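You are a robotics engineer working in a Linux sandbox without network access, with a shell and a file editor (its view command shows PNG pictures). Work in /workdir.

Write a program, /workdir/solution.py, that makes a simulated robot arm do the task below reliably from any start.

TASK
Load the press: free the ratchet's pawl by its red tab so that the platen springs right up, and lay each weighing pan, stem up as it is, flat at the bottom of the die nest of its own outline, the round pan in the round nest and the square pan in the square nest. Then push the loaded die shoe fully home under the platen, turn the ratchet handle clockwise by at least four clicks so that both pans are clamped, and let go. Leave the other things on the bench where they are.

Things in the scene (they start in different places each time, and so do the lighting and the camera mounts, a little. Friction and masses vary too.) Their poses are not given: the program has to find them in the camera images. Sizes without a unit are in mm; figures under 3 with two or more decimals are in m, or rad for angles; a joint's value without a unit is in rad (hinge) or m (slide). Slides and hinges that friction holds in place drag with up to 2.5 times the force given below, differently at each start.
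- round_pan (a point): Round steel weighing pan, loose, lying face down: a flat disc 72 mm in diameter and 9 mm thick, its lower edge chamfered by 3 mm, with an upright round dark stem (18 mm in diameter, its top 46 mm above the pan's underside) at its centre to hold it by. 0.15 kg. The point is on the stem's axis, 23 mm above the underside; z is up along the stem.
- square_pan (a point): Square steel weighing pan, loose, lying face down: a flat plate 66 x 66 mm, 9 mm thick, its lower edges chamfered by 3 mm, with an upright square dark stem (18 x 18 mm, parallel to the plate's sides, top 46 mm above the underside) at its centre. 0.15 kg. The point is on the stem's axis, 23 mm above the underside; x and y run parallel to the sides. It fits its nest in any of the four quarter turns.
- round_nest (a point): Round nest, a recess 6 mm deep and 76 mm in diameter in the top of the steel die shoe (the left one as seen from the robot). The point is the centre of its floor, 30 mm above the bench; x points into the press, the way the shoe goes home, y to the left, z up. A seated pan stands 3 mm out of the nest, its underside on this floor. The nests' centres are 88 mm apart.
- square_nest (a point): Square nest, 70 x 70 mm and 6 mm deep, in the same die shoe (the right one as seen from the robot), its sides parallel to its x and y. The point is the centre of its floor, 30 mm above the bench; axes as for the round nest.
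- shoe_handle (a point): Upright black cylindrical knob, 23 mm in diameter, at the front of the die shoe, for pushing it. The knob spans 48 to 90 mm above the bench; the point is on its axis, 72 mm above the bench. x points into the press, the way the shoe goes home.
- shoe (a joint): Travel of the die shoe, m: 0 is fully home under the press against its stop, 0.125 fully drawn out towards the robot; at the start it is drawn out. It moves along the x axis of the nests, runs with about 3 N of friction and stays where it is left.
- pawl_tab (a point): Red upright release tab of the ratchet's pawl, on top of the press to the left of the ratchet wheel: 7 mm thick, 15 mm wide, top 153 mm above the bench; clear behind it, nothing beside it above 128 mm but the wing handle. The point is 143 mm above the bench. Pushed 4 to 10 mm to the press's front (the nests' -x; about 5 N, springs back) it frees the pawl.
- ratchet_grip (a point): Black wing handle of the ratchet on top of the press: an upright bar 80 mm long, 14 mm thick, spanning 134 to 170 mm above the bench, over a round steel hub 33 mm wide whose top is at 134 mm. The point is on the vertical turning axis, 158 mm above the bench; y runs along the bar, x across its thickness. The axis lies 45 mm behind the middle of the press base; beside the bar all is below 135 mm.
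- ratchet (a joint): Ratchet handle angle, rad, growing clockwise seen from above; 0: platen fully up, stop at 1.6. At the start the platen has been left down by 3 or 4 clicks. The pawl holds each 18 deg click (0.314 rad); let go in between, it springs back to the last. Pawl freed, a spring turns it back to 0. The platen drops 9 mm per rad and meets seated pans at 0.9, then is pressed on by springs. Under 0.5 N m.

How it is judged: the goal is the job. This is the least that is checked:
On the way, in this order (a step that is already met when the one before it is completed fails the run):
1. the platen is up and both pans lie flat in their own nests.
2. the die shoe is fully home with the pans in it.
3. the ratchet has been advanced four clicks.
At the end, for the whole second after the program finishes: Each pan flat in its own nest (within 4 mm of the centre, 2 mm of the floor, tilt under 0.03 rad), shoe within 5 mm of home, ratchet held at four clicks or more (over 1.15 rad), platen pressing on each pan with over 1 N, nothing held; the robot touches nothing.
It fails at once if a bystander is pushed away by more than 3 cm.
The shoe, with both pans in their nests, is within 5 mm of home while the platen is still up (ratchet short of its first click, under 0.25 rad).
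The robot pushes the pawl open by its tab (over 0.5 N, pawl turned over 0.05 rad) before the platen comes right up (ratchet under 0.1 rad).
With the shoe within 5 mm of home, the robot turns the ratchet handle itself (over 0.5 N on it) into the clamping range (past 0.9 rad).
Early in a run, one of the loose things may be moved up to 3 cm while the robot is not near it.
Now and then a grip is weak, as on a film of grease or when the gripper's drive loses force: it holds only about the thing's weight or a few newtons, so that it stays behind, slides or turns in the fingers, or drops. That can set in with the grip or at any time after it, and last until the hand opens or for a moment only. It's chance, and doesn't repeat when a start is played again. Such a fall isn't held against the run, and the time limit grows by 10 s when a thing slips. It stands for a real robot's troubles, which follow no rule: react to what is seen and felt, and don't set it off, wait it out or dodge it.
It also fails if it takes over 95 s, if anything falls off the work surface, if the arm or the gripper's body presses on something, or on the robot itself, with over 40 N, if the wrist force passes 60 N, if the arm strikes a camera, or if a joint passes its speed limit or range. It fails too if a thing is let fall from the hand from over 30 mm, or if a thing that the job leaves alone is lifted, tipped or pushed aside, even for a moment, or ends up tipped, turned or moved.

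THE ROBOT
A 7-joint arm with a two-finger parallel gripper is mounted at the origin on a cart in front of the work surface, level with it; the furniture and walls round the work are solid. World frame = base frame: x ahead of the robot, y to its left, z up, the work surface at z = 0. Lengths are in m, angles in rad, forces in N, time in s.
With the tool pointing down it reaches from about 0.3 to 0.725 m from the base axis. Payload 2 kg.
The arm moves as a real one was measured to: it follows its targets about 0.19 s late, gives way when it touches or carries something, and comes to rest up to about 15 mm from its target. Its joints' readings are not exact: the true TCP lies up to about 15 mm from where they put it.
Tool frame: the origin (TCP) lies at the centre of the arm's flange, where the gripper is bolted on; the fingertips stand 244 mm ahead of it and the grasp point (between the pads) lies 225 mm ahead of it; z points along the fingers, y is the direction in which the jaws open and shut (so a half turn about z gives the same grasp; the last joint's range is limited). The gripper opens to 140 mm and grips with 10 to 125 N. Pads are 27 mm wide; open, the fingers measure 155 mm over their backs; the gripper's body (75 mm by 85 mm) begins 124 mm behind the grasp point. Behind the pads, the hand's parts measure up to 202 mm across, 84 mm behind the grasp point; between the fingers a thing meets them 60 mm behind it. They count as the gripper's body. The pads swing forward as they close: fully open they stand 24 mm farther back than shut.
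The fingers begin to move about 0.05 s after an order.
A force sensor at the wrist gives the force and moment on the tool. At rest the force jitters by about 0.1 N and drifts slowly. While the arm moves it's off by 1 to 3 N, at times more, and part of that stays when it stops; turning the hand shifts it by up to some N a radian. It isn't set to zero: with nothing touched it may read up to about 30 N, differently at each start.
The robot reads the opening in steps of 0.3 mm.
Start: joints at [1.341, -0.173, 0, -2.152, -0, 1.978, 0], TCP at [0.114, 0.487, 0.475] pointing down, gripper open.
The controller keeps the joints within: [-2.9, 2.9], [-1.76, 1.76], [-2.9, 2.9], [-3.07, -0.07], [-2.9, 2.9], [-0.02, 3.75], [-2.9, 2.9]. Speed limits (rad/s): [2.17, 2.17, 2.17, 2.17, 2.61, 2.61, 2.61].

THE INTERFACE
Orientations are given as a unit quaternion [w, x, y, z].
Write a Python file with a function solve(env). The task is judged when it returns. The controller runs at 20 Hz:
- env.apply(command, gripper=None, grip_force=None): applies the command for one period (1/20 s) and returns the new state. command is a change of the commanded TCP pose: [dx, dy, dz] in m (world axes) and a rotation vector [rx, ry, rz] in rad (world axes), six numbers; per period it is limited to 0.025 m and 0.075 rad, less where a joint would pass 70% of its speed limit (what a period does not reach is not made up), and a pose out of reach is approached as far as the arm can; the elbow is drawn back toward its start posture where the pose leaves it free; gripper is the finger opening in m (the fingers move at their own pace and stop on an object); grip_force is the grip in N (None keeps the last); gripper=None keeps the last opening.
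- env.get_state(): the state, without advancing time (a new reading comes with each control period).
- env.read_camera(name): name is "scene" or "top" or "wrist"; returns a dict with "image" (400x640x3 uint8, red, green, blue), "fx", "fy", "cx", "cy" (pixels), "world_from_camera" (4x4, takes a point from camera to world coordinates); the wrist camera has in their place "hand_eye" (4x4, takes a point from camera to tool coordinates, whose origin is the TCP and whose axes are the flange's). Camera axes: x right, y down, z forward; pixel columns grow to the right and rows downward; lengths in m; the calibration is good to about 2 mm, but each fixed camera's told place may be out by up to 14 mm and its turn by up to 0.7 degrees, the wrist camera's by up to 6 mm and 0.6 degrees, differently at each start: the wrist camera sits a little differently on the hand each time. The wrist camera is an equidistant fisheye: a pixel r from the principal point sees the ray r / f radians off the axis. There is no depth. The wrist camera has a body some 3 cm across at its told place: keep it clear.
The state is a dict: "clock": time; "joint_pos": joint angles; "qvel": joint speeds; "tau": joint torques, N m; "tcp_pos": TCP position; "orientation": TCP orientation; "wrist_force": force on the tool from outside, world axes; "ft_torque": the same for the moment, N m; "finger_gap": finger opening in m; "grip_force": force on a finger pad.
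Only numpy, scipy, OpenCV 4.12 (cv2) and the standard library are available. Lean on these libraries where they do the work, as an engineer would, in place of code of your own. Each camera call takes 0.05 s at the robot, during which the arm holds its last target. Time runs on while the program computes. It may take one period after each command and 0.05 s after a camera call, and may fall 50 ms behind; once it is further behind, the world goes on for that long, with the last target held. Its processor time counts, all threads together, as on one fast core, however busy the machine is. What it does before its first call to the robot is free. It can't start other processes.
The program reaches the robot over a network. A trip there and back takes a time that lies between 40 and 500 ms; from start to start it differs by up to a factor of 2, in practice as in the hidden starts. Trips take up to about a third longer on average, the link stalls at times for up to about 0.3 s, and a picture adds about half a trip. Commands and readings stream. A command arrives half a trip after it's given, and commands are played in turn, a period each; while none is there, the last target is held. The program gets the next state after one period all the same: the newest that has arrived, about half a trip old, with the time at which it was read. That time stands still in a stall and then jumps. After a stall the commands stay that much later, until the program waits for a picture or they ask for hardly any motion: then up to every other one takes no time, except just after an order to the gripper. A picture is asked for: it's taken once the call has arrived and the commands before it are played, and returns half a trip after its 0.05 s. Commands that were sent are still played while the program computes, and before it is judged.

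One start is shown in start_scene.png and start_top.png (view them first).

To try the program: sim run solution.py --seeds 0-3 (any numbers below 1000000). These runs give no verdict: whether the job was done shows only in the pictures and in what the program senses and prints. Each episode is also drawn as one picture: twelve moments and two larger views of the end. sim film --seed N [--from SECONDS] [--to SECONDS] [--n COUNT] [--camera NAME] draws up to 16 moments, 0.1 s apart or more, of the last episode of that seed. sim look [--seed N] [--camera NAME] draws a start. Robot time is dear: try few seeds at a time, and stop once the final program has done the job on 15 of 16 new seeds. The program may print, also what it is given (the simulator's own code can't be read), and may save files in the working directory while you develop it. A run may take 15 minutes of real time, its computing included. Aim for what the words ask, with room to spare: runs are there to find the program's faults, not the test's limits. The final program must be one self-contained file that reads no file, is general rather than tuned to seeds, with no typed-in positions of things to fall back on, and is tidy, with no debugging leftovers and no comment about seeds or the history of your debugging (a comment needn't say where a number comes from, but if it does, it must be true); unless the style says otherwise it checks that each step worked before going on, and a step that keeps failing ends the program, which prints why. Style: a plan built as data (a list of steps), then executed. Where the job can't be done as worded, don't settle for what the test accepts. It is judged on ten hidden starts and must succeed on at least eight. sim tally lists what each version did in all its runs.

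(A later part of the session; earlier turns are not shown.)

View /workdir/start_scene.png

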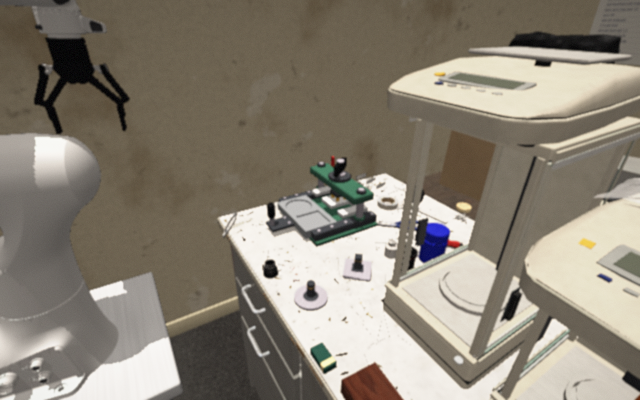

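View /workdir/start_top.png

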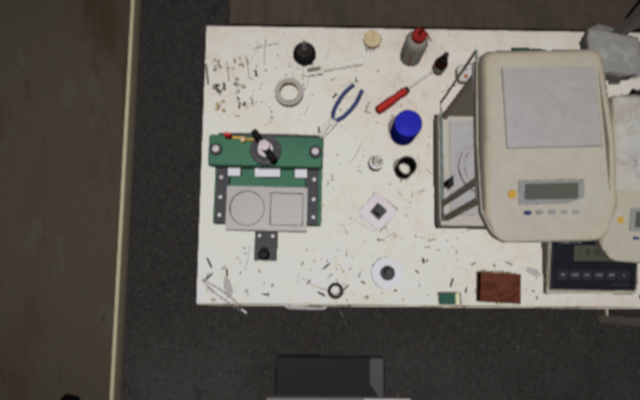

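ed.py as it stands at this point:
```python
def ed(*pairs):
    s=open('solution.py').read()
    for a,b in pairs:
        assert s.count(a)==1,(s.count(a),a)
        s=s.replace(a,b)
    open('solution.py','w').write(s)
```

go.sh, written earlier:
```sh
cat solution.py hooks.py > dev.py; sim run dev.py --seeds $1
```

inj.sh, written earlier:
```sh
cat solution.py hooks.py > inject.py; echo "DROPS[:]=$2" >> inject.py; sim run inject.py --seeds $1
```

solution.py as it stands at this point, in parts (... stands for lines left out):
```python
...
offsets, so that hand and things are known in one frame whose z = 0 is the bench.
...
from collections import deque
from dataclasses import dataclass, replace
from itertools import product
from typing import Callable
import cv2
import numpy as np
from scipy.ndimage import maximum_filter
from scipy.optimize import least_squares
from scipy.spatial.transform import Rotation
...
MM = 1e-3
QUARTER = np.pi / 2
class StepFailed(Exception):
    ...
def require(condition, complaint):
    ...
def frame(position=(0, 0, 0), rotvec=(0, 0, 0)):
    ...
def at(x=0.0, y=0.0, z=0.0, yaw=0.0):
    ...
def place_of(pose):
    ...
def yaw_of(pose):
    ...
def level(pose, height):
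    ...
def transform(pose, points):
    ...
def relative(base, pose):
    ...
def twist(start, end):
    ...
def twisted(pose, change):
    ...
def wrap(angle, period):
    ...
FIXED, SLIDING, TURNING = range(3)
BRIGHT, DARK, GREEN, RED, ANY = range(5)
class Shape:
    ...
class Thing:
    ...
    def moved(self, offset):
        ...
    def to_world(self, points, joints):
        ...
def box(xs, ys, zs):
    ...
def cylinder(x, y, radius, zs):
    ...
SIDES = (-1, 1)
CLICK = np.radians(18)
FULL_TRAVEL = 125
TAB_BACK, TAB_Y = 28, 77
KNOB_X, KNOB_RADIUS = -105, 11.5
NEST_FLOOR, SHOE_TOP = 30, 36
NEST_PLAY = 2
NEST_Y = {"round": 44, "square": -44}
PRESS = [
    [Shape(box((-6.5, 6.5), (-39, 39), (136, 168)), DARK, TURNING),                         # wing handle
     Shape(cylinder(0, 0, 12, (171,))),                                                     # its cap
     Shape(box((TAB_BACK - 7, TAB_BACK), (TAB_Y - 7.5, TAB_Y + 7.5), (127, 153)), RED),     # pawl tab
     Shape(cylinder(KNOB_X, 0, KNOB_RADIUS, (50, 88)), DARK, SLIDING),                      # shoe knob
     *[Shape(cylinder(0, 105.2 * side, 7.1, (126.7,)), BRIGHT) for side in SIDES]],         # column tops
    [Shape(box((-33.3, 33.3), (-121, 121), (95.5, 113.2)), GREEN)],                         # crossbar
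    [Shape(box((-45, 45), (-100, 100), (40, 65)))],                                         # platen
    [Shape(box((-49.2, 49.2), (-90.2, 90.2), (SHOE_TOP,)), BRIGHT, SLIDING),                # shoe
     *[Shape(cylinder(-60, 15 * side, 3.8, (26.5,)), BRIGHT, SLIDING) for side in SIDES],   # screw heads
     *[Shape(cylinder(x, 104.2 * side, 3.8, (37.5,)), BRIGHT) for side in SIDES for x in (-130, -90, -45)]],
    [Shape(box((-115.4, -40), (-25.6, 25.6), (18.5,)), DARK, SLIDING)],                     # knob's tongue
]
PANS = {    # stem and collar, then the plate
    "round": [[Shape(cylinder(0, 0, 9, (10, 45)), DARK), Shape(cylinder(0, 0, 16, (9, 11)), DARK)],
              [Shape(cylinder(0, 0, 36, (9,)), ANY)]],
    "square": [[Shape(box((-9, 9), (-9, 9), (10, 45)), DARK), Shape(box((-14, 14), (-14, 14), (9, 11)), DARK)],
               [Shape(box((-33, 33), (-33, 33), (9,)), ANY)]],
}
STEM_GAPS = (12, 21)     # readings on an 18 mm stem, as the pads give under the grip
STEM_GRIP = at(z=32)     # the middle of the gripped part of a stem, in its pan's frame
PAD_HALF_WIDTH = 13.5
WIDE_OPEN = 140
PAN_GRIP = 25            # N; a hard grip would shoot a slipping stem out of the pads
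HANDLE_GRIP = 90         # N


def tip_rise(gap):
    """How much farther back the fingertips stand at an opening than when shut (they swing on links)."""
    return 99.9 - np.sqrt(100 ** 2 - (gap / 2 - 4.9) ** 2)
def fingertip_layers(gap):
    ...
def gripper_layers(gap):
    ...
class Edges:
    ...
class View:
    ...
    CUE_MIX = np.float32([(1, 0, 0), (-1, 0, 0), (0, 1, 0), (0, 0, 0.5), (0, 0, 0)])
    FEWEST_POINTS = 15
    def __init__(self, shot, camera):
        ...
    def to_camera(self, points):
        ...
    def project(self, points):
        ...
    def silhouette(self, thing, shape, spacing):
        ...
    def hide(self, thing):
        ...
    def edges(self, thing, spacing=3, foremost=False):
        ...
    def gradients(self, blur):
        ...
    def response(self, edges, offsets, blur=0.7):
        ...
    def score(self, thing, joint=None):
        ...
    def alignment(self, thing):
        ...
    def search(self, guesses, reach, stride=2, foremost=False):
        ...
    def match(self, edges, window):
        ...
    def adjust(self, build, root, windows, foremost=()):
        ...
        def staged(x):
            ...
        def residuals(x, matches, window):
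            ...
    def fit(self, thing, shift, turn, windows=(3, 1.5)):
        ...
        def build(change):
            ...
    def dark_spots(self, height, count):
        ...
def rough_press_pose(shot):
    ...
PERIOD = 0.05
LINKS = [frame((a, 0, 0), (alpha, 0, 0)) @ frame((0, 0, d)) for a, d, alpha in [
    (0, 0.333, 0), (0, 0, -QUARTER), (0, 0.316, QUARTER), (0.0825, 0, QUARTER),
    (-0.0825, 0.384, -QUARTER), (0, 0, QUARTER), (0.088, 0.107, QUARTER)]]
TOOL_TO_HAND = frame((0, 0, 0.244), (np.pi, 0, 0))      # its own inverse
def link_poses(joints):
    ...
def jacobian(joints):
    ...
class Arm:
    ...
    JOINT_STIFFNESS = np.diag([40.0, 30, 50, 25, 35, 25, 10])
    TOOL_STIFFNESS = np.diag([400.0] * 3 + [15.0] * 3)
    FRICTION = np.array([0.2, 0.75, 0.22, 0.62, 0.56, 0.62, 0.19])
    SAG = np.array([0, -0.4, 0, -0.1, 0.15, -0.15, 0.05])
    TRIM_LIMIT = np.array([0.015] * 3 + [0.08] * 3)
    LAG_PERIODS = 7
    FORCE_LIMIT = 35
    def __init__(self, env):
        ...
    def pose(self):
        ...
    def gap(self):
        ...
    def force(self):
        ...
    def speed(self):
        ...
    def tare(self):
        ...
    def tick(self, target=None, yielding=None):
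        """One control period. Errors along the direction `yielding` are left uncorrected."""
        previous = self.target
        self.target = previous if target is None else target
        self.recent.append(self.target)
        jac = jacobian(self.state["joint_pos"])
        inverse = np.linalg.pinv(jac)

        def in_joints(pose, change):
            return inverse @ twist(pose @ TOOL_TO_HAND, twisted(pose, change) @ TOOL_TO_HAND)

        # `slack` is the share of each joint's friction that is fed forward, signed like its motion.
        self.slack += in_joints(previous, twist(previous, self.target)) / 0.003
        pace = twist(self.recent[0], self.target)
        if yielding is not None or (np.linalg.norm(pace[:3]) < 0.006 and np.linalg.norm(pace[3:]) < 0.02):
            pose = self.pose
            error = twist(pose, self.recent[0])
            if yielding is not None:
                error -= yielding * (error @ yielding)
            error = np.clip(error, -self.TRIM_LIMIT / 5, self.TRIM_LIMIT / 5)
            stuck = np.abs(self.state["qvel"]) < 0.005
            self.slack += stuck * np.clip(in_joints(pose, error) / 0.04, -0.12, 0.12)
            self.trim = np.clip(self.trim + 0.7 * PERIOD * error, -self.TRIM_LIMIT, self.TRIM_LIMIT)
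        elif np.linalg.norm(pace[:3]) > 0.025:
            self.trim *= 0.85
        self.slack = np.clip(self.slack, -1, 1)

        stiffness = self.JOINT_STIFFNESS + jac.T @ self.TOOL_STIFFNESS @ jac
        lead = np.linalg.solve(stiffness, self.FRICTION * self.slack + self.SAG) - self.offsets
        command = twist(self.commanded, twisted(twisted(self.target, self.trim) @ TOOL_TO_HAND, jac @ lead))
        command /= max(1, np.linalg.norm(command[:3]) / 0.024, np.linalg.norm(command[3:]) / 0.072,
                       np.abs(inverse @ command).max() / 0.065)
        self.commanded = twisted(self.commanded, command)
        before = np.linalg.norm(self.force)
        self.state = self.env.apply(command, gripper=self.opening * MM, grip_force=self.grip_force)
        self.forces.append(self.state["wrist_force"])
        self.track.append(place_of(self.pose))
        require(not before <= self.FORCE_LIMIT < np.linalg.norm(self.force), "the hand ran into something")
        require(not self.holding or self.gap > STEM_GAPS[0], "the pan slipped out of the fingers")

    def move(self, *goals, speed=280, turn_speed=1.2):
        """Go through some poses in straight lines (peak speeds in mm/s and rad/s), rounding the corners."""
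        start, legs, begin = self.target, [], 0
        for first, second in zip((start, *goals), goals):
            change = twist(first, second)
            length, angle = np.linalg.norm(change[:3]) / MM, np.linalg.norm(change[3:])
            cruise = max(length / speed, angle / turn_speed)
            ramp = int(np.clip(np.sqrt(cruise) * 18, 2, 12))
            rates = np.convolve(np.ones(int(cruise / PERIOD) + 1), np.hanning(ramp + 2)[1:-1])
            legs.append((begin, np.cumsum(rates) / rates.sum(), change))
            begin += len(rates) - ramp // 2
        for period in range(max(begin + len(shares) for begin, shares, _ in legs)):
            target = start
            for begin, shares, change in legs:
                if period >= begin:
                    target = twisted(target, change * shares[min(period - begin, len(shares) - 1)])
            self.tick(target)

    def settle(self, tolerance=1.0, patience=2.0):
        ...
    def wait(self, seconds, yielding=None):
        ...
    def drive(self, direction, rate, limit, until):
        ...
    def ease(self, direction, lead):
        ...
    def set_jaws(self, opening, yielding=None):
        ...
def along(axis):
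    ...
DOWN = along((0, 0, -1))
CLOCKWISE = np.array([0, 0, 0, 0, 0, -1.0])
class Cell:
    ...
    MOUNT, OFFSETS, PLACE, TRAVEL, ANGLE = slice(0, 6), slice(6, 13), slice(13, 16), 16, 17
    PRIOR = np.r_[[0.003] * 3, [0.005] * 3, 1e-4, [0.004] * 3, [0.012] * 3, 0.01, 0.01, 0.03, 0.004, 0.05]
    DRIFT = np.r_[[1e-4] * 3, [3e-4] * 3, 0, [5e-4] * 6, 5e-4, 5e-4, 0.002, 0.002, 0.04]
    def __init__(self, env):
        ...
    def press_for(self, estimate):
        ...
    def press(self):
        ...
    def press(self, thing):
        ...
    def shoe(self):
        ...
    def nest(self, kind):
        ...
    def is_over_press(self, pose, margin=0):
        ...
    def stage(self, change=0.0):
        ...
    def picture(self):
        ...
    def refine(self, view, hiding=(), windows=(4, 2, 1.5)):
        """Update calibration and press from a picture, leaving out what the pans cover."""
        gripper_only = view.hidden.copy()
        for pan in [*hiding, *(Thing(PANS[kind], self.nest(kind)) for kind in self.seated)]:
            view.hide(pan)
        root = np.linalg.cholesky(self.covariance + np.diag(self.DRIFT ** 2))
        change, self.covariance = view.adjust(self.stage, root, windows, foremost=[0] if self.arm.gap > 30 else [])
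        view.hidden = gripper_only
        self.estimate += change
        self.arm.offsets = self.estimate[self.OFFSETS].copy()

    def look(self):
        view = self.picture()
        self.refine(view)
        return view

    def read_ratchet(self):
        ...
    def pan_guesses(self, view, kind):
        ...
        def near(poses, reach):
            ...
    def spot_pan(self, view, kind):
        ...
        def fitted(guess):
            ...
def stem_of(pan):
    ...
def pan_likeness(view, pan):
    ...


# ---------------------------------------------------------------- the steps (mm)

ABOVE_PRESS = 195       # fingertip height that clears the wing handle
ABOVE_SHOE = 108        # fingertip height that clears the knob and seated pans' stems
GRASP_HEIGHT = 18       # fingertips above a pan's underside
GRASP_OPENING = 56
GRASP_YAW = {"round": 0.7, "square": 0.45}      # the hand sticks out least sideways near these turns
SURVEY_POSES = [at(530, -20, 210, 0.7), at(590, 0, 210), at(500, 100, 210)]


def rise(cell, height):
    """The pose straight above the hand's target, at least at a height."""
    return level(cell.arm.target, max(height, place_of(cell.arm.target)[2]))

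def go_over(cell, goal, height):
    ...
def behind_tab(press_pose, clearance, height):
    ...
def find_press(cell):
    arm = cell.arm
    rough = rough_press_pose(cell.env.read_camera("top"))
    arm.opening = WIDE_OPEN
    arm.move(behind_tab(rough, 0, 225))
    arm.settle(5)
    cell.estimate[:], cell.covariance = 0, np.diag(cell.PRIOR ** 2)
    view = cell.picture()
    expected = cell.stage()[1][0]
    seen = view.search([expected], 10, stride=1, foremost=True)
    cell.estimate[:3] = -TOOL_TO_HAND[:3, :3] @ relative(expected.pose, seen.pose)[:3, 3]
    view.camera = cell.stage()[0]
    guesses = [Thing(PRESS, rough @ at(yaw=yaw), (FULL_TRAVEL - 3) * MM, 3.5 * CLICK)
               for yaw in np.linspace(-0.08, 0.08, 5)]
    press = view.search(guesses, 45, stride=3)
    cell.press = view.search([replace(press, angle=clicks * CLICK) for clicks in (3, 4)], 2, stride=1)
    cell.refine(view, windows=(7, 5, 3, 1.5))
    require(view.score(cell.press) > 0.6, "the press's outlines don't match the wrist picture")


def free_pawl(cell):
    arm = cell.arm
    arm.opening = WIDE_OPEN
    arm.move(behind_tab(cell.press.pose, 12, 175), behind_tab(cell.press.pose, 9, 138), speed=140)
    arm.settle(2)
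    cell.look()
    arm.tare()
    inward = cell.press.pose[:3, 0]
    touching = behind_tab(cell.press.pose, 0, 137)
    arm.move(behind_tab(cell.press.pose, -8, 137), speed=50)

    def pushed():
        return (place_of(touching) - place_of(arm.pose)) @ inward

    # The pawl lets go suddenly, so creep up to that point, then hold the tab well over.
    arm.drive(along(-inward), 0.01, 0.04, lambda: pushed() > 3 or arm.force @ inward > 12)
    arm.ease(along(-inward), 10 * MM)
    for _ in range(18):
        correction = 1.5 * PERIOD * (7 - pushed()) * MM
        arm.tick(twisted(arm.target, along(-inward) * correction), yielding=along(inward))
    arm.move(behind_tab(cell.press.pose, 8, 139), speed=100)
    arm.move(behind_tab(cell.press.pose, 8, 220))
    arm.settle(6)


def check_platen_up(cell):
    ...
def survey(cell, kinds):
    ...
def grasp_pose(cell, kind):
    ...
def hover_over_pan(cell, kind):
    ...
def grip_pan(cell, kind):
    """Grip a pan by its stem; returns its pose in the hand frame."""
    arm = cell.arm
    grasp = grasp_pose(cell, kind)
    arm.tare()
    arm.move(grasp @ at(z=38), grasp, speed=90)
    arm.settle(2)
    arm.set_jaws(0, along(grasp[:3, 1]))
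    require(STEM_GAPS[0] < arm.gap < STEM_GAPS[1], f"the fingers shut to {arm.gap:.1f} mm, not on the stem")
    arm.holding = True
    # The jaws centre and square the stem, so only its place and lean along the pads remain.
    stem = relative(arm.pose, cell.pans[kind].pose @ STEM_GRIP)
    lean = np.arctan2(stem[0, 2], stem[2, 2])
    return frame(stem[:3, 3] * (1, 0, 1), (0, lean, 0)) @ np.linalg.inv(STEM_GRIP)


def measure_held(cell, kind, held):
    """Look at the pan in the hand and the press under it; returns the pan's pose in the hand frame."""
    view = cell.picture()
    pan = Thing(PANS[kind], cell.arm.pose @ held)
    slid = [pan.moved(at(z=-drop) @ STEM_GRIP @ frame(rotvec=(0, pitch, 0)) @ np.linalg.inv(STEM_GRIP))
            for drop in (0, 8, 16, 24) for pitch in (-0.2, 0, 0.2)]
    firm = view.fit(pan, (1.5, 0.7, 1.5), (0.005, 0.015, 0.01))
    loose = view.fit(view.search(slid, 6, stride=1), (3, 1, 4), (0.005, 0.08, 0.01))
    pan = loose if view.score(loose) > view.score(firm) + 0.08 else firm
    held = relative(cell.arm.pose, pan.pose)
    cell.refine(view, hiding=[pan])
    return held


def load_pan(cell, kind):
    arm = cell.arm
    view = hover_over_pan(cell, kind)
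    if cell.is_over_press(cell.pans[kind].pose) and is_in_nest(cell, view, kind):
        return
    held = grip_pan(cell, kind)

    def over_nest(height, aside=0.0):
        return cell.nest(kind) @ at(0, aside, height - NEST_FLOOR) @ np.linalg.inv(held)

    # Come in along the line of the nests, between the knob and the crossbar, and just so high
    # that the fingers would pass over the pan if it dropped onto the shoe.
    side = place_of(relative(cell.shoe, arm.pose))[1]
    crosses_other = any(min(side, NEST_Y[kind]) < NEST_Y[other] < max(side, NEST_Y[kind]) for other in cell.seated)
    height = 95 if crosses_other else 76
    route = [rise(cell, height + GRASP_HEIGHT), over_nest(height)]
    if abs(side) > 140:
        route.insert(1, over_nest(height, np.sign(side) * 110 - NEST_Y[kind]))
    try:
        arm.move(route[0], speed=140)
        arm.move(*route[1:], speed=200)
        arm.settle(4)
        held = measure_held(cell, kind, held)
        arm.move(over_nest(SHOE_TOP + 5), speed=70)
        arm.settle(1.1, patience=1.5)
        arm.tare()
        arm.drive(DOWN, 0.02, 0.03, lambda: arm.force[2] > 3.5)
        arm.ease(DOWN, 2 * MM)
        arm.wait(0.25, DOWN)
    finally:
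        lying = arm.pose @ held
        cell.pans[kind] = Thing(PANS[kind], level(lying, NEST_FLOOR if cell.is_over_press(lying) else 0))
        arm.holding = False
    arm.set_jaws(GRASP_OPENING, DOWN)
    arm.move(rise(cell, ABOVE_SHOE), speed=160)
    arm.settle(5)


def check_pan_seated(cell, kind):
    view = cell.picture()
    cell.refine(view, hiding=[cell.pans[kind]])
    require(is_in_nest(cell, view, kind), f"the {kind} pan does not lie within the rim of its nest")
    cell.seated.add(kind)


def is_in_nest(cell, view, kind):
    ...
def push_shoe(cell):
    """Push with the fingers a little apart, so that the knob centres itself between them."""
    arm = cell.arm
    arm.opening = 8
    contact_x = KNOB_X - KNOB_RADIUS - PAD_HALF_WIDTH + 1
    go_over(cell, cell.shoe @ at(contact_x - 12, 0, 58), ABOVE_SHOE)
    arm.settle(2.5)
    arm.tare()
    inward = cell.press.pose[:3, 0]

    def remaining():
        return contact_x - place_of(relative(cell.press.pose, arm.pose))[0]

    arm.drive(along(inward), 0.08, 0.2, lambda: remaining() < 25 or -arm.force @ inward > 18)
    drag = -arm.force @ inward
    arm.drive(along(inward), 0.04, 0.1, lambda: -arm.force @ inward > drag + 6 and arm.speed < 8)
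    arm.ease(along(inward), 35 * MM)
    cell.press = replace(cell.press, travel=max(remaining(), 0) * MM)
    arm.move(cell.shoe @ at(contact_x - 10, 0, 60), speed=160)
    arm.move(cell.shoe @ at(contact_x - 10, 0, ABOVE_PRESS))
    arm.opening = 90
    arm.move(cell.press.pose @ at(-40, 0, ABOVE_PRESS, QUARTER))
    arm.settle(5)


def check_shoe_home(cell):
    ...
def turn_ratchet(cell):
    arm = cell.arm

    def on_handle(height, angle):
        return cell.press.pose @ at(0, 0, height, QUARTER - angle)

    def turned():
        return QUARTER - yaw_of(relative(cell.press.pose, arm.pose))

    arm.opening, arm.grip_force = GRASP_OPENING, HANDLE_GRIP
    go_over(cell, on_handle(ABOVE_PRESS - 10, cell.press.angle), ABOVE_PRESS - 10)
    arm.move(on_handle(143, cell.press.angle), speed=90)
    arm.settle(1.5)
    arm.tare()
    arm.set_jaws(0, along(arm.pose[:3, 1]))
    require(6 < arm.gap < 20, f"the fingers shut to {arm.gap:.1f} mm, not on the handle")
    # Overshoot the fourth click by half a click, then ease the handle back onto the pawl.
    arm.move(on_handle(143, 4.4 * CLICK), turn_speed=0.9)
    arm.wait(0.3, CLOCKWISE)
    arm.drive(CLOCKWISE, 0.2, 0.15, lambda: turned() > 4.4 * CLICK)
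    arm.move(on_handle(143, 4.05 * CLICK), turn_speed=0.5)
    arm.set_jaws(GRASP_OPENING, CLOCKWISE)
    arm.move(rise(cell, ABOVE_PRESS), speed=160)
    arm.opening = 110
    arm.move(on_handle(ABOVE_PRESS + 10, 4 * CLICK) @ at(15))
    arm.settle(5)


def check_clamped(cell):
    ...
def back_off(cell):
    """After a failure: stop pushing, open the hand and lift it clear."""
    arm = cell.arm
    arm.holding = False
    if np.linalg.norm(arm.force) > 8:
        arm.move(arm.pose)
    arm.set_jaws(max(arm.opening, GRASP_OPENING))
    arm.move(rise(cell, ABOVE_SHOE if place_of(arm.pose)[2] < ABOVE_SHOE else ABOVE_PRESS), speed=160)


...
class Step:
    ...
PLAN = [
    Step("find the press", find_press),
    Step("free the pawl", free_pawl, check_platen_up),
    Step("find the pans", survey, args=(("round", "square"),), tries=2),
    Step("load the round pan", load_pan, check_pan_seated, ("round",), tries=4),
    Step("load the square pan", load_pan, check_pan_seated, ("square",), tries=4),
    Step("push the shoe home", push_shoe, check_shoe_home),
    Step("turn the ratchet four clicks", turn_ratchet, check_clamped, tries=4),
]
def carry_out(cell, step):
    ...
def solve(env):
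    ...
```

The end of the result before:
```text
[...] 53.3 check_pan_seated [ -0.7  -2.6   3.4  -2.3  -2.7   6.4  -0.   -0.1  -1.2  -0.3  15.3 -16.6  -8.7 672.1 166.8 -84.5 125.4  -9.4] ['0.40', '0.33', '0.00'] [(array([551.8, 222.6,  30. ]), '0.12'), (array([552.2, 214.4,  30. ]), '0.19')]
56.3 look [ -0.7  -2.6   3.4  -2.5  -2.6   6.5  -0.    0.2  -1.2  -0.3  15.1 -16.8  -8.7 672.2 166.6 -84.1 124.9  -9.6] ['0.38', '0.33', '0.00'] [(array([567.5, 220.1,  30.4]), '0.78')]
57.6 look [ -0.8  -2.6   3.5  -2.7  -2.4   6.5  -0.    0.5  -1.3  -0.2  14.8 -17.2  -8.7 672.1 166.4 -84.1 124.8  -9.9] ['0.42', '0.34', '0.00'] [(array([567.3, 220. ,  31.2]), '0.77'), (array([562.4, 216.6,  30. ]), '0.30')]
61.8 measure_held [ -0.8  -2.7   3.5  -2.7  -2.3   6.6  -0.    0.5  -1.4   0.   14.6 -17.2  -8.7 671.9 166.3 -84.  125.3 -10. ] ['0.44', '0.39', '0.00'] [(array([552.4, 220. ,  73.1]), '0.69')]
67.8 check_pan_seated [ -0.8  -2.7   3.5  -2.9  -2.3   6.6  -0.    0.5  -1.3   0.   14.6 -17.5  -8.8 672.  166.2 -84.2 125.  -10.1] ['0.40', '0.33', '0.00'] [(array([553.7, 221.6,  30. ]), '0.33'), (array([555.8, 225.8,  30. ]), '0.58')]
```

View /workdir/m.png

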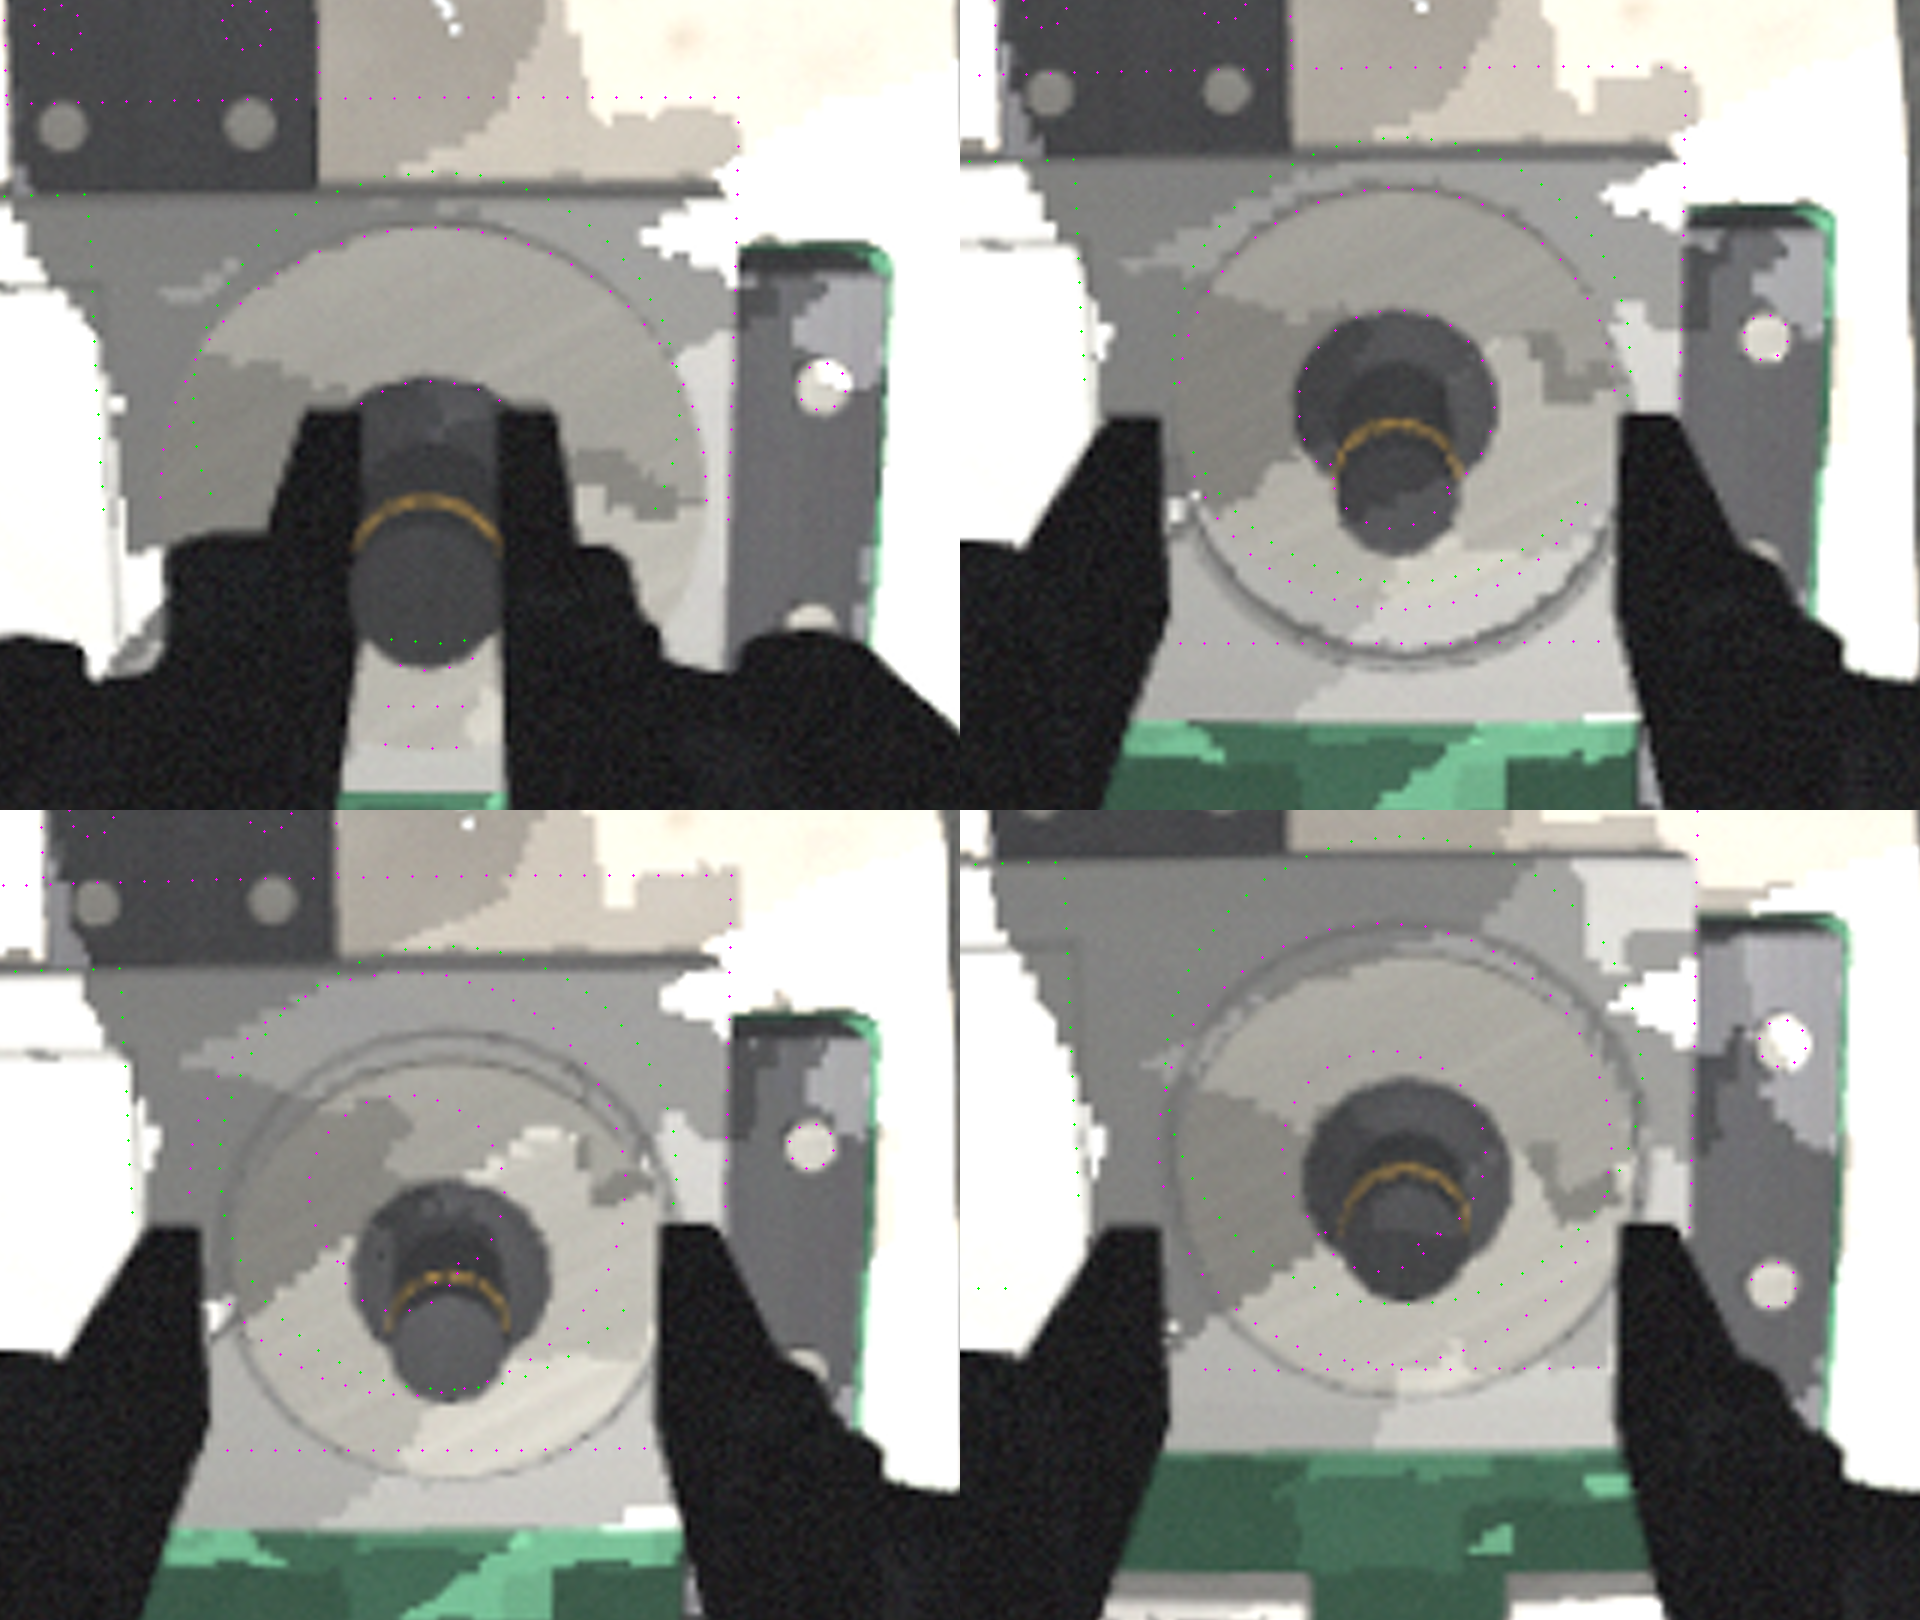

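```bash
cd /workdir; python3 - <<'E'
from ed import ed
ed(('''        root = np.linalg.cholesky(''','''        self.follow_shoe(view)
        root = np.linalg.cholesky('''),
('''    def look(self):''','''    def follow_shoe(self, view):
        """Slide the model's shoe along its rails if the picture clearly shows it somewhere else."""
        press = self.press
        edges = view.edges(press)
        sliding = edges.joints == SLIDING
        if sliding.sum() < 60:
            return
        guesses = [replace(press, travel=press.travel + step * MM) for step in range(-40, 41)]
        pixels = np.stack([view.project(guess.to_world(edges.points, edges.joints)) for guess in guesses], 1)
        support = np.tanh(view.response(edges, pixels - edges.pixels[:, None], blur=1.5) / 2)[sliding].mean(0)
        if support.max() > support[len(guesses) // 2] + 0.08:
            self.press = guesses[support.argmax()]

    def look(self):'''),
('''    guesses = [Thing(PRESS, rough @ at(yaw=yaw), (FULL_TRAVEL - 3) * MM, 3.5 * CLICK)
               for yaw in np.linspace(-0.08, 0.08, 5)]
    press = view.search(guesses, 45, stride=3)
    cell.press = view.search([replace(press, angle=clicks * CLICK) for clicks in (3, 4)], 2, stride=1)
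''','''    body = [[shape if shape.joint == FIXED else replace(shape, cue=None) for shape in layer] for layer in PRESS]
    guesses = [Thing(body, rough @ at(yaw=yaw), FULL_TRAVEL * MM, 3.5 * CLICK) for yaw in np.linspace(-0.09, 0.09, 7)]
    press = replace(view.search(guesses, 48, stride=3), layers=PRESS)
    cell.press = view.search([replace(press, angle=clicks * CLICK) for clicks in (3, 4)], 1, stride=1)
'''),
('''    view = cell.picture()
    guesses = [replace(cell.press, travel=cell.press.travel + step * MM) for step in range(-6, 13, 3)]
    cell.press = max(guesses, key=lambda guess: view.score(guess, SLIDING))
    cell.refine(view)
    require(view.score(cell.press, SLIDING) > 0.4, "the shoe can't be made out")
''','''    require_shoe_seen(cell, cell.look())
'''),
("    cell.refine(view, hiding=[pan])\n","    cell.refine(view, hiding=[pan])\n"),
("    cell.refine(view, hiding=[cell.pans[kind]])\n","    cell.refine(view, hiding=[cell.pans[kind]])\n    require_shoe_seen(cell, view)\n"),
('''def check_pan_seated(''','''def require_shoe_seen(cell, view):
    require(view.score(cell.press, SLIDING) > 0.5, "the shoe can't be made out")


def check_pan_seated('''),
("PAN_GRIP = 25 ","PAN_GRIP = 35 "),
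("speed=280, turn_speed=1.2):\n        \"\"\"Go through some poses in straight lines (peak speeds in mm/s and rad/s), rounding the corners.\"\"\"",
 "speed=280, turn_speed=1.2, blend=0.5):\n        \"\"\"Go through some poses in straight lines (peak speeds in mm/s and rad/s).\n\n        `blend` rounds the corners: at 0 the hand stops in them, at 1 it hardly slows down.\n        \"\"\""),
("len(rates) - ramp // 2","len(rates) - int(ramp * blend)"),
("speed=200)","speed=230, blend=1)"),
)
E
sh inj.sh 7 "[(0,-90)]"; sh go.sh 9-12
```

```text
seed 7: ran (70.85 s, 3.27 s of it while the program computed)
  peaks (forces smoothed over 0.04 s; joint_speed as a share of its limit): {'wrist_N': 17.1, 'joint_speed': 0.49}
  printed:
      3.9 s  find the press: done
     12.3 s  free the pawl: done
     15.0 s  find the pans: done
       INJECT drop (0, -90)
     22.9 s  load the round pan, try 1: the pan slipped out of the fingers
       seated round [ 2.3 -5.3] -0.0 deg score 0.35
       held [  0.1   0.  -19.6] [  1.4   1.1 -18.5] [ 0.  -0.9  0. ] gap 16.4 grip 33
       release [ 0.2 -0.2  5.1] [-0.  -0.1  0.1] [-0.4 -0.2  2.9]
       seated round [ 0.6 -0.6] 0.0 deg score 1.00
     35.6 s  load the round pan: done
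       held [ -0.3   0.  -18.1] [  0.5  -0.2 -18.4] [ 0.  -0.8 -0.1] gap 16.4 grip 35
       release [ 1.8 -0.1  0.1] [-0.  -0.3 -0.1] [-1.   0.1  3.1]
       seated square [ 1.4 -0. ] -0.4 deg score 1.00
     50.1 s  load the square pan: done
     60.0 s  push the shoe home: done
     69.3 s  turn the ratchet four clicks: done
    The press is loaded and clamped.
    d/r8050917.pkl
seed 7 drawn, picture: /workdir/pics/film_16_7.png
1 run
seed 9: ran (63.54 s, 2.59 s of it while the program computed)
  peaks (forces smoothed over 0.04 s; joint_speed as a share of its limit): {'wrist_N': 15.85, 'joint_speed': 0.48}
  printed:
      3.9 s  find the press: done
     12.3 s  free the pawl: done
     15.1 s  find the pans: done
       held [  0.2   0.  -18. ] [  0.9   0.  -17.3] [-0.  -0.6 -0. ] gap 15.8 grip 35
       release [ 0.9 -0.6  1. ] [-0.1 -0.2 -0.1] [-2.2 -0.7  7. ]
       seated round [ 0.9 -0.5] 0.0 deg score 1.00
     29.7 s  load the round pan: done
       held [  0.3   0.  -17.6] [  0.8  -0.  -17.3] [ 0.  -0.8 -0.2] gap 16.4 grip 35
       release [ 1.3 -0.8  0.9] [-0.2 -0.1 -0.1] [-1.1 -0.1  3.8]
       seated square [ 1.3 -0.8] -0.3 deg score 1.00
     43.6 s  load the square pan: done
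     53.0 s  push the shoe home: done
     62.0 s  turn the ratchet four clicks: done
    The press is loaded and clamped.
    d/r6859880.pkl
seed 10: ran (65.51 s, 2.88 s of it while the program computed)
  peaks (forces smoothed over 0.04 s; joint_speed as a share of its limit): {'wrist_N': 17.07, 'joint_speed': 0.51}
  printed:
      4.1 s  find the press: done
     12.8 s  free the pawl: done
     15.5 s  find the pans: done
       held [  0.    0.  -18.1] [  0.4  -0.2 -16.9] [ 0.  -0.5  0. ] gap 15.8 grip 35
       release [ 1.  -0.2  1.2] [-0.1 -0.1 -0.2] [-1.6 -0.5  5.5]
       seated round [ 1.2 -0.1] -0.0 deg score 1.00
     30.0 s  load the round pan: done
       held [  0.    0.  -17.5] [  0.4  -0.3 -17.6] [ 0.  -0.4 -0.1] gap 16.4 grip 35
       release [ 1.8 -0.7  0.2] [-0.1 -0.4 -0.1] [-0.5 -0.1  3. ]
       seated square [ 1.5 -0.3] -0.7 deg score 1.00
     44.8 s  load the square pan: done
     55.0 s  push the shoe home: done
     63.9 s  turn the ratchet four clicks: done
    The press is loaded and clamped.
    d/r1105388.pkl
seed 11: ran (63.67 s, 2.2 s of it while the program computed)
  peaks (forces smoothed over 0.04 s; joint_speed as a share of its limit): {'wrist_N': 17.09, 'joint_speed': 0.54}
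  printed:
      3.6 s  find the press: done
     11.3 s  free the pawl: done
     14.0 s  find the pans: done
       held [ -1.7   0.  -17.8] [ -1.5  -0.1 -17.9] [ 0.  -0.6  0. ] gap 16.1 grip 34
       release [1.5 0.2 0.4] [-0.  -0.1 -0.1] [-0.2  0.2  1.9]
       seated round [1.  0.1] 0.0 deg score 1.00
     28.6 s  load the round pan: done
       held [ -0.3   0.  -17.7] [  0.8  -0.2 -17.8] [ 0.  -0.9 -0.1] gap 16.4 grip 35
       release [ 1.6 -0.6  0.3] [-0.1 -0.3 -0.2] [-1.3 -0.9  5.6]
       seated square [ 1.3 -0.6] -1.0 deg score 1.00
     43.5 s  load the square pan: done
     52.9 s  push the shoe home: done
     62.1 s  turn the ratchet four clicks: done
    The press is loaded and clamped.
    d/r492790.pkl
seed 12: ran (63.98 s, 2.62 s of it while the program computed)
  peaks (forces smoothed over 0.04 s; joint_speed as a share of its limit): {'wrist_N': 20.37, 'joint_speed': 0.52}
  printed:
      4.0 s  find the press: done
     12.2 s  free the pawl: done
     14.9 s  find the pans: done
       held [ -1.4   0.  -18.4] [ -1.4  -0.2 -18.2] [ 0.  -0.5  0. ] gap 15.8 grip 35
       release [1.7 0.2 0.3] [ 0.  -0.2 -0. ] [-0.3 -0.3  2.2]
       seated round [1.2 0.2] 0.0 deg score 1.00
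     29.6 s  load the round pan: done
       held [  0.5   0.  -17.2] [  1.1  -0.4 -16.9] [ 0.  -0.5  0.1] gap 16.7 grip 34
       release [ 1.2 -0.6  0.8] [-0.1 -0.3 -0.2] [-1.1 -0.5  3.1]
       seated square [ 1.2 -0.6] 0.5 deg score 1.00
     44.7 s  load the square pan: done
     54.1 s  push the shoe home: done
     62.4 s  turn the ratchet four clicks: done
    The press is loaded and clamped.
    d/r6645101.pkl
seed 9 drawn, picture: /workdir/pics/film_20_9.png
seed 10 drawn, picture: /workdir/pics/film_20_10.png
seed 11 drawn, picture: /workdir/pics/film_20_11.png
seed 12 drawn, picture: /workdir/pics/film_20_12.png
4 run
```

```bash
cd /workdir; python3 - <<'E'
from ed import ed
ed(('''        require(not self.holding or self.gap > STEM_GAPS[0], "the pan slipped out of the fingers")
''','''        if self.holding and self.gap < STEM_GAPS[0]:
            self.holding = False
            raise StepFailed("the pan slipped out of the fingers")
'''),
("    cell.refine(view, hiding=[pan])\n","    cell.refine(view, hiding=[pan])\n    require_shoe_seen(cell, view)\n"),
('''        arm.tare()
        arm.drive(DOWN, 0.02, 0.03, lambda: arm.force[2] > 3.5)
        arm.ease(DOWN, 2 * MM)
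        arm.wait(0.25, DOWN)
''','''        set_down(arm, 30)
'''),
("        arm.holding = False\n    arm.set_jaws(GRASP_OPENING, DOWN)\n",""),
('''def load_pan(''','''def set_down(arm, depth):
    """Lower the held pan until it is felt to land, by `depth` at most, and let go."""
    arm.tare()
    arm.drive(DOWN, 0.02, depth * MM, lambda: arm.force[2] > 3.5)
    arm.ease(DOWN, 2 * MM)
    arm.wait(0.25, DOWN)
    arm.holding = False
    arm.set_jaws(GRASP_OPENING, DOWN)


def load_pan('''),
('''stop pushing, open the hand and lift it clear."""
    arm = cell.arm
    arm.holding = False
''','''stop pushing, put down what is held, open the hand and lift it clear."""
    arm = cell.arm
'''),
("    arm.set_jaws(max(arm.opening, GRASP_OPENING))\n","    if arm.holding:\n        arm.settle(4)\n        set_down(arm, 110)\n    arm.set_jaws(max(arm.opening, GRASP_OPENING))\n"),
('''    arm.set_jaws(GRASP_OPENING, CLOCKWISE)
    arm.move(rise(cell, ABOVE_PRESS), speed=160)
    arm.opening = 110
    arm.move(on_handle(ABOVE_PRESS + 10, 4 * CLICK) @ at(15))
''','''    arm.set_jaws(CLEAR_OF_HANDLE, CLOCKWISE)
    arm.move(rise(cell, ABOVE_PRESS), on_handle(ABOVE_PRESS + 10, 4 * CLICK) @ at(15), speed=160)
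'''),
("    arm.opening = 90\n","    arm.opening = CLEAR_OF_HANDLE\n"),
("GRASP_OPENING = 56\n","GRASP_OPENING = 56\nCLEAR_OF_HANDLE = 100   # opening that frees the wing handle even if it stands askew in the jaws\n"),
("by half a click, then","by nearly half a click, then"),
)
E
for s in $(seq 100 129); do sim look --seed $s --camera top; done | awk '{print $2}' > looks.txt
python3 - <<'E'
from solution import *
import pickle
c=pickle.load(open('d/p0.pkl','rb'))['top'];o=[]
for f in open('looks.txt').read().split():
    I=cv2.imread(f);P=rough_press_pose(dict(c,image=I[...,::-1].copy()))
    q=transform(np.linalg.inv(c['world_from_camera'])@P,box((-33,33),(-121,121),(113,))[[0,1,3,2]]);q=q[:,:2]/q[:,2:]*c['fx']+(c['cx'],c['cy'])
    cv2.polylines(I,[np.int32(q.round())],True,(255,0,255));o.append(I[90:320,180:480])
cv2.imwrite('m.png',np.vstack([np.hstack(o[i:i+6]) for i in range(0,30,6)]))
E
```

View /workdir/m.png

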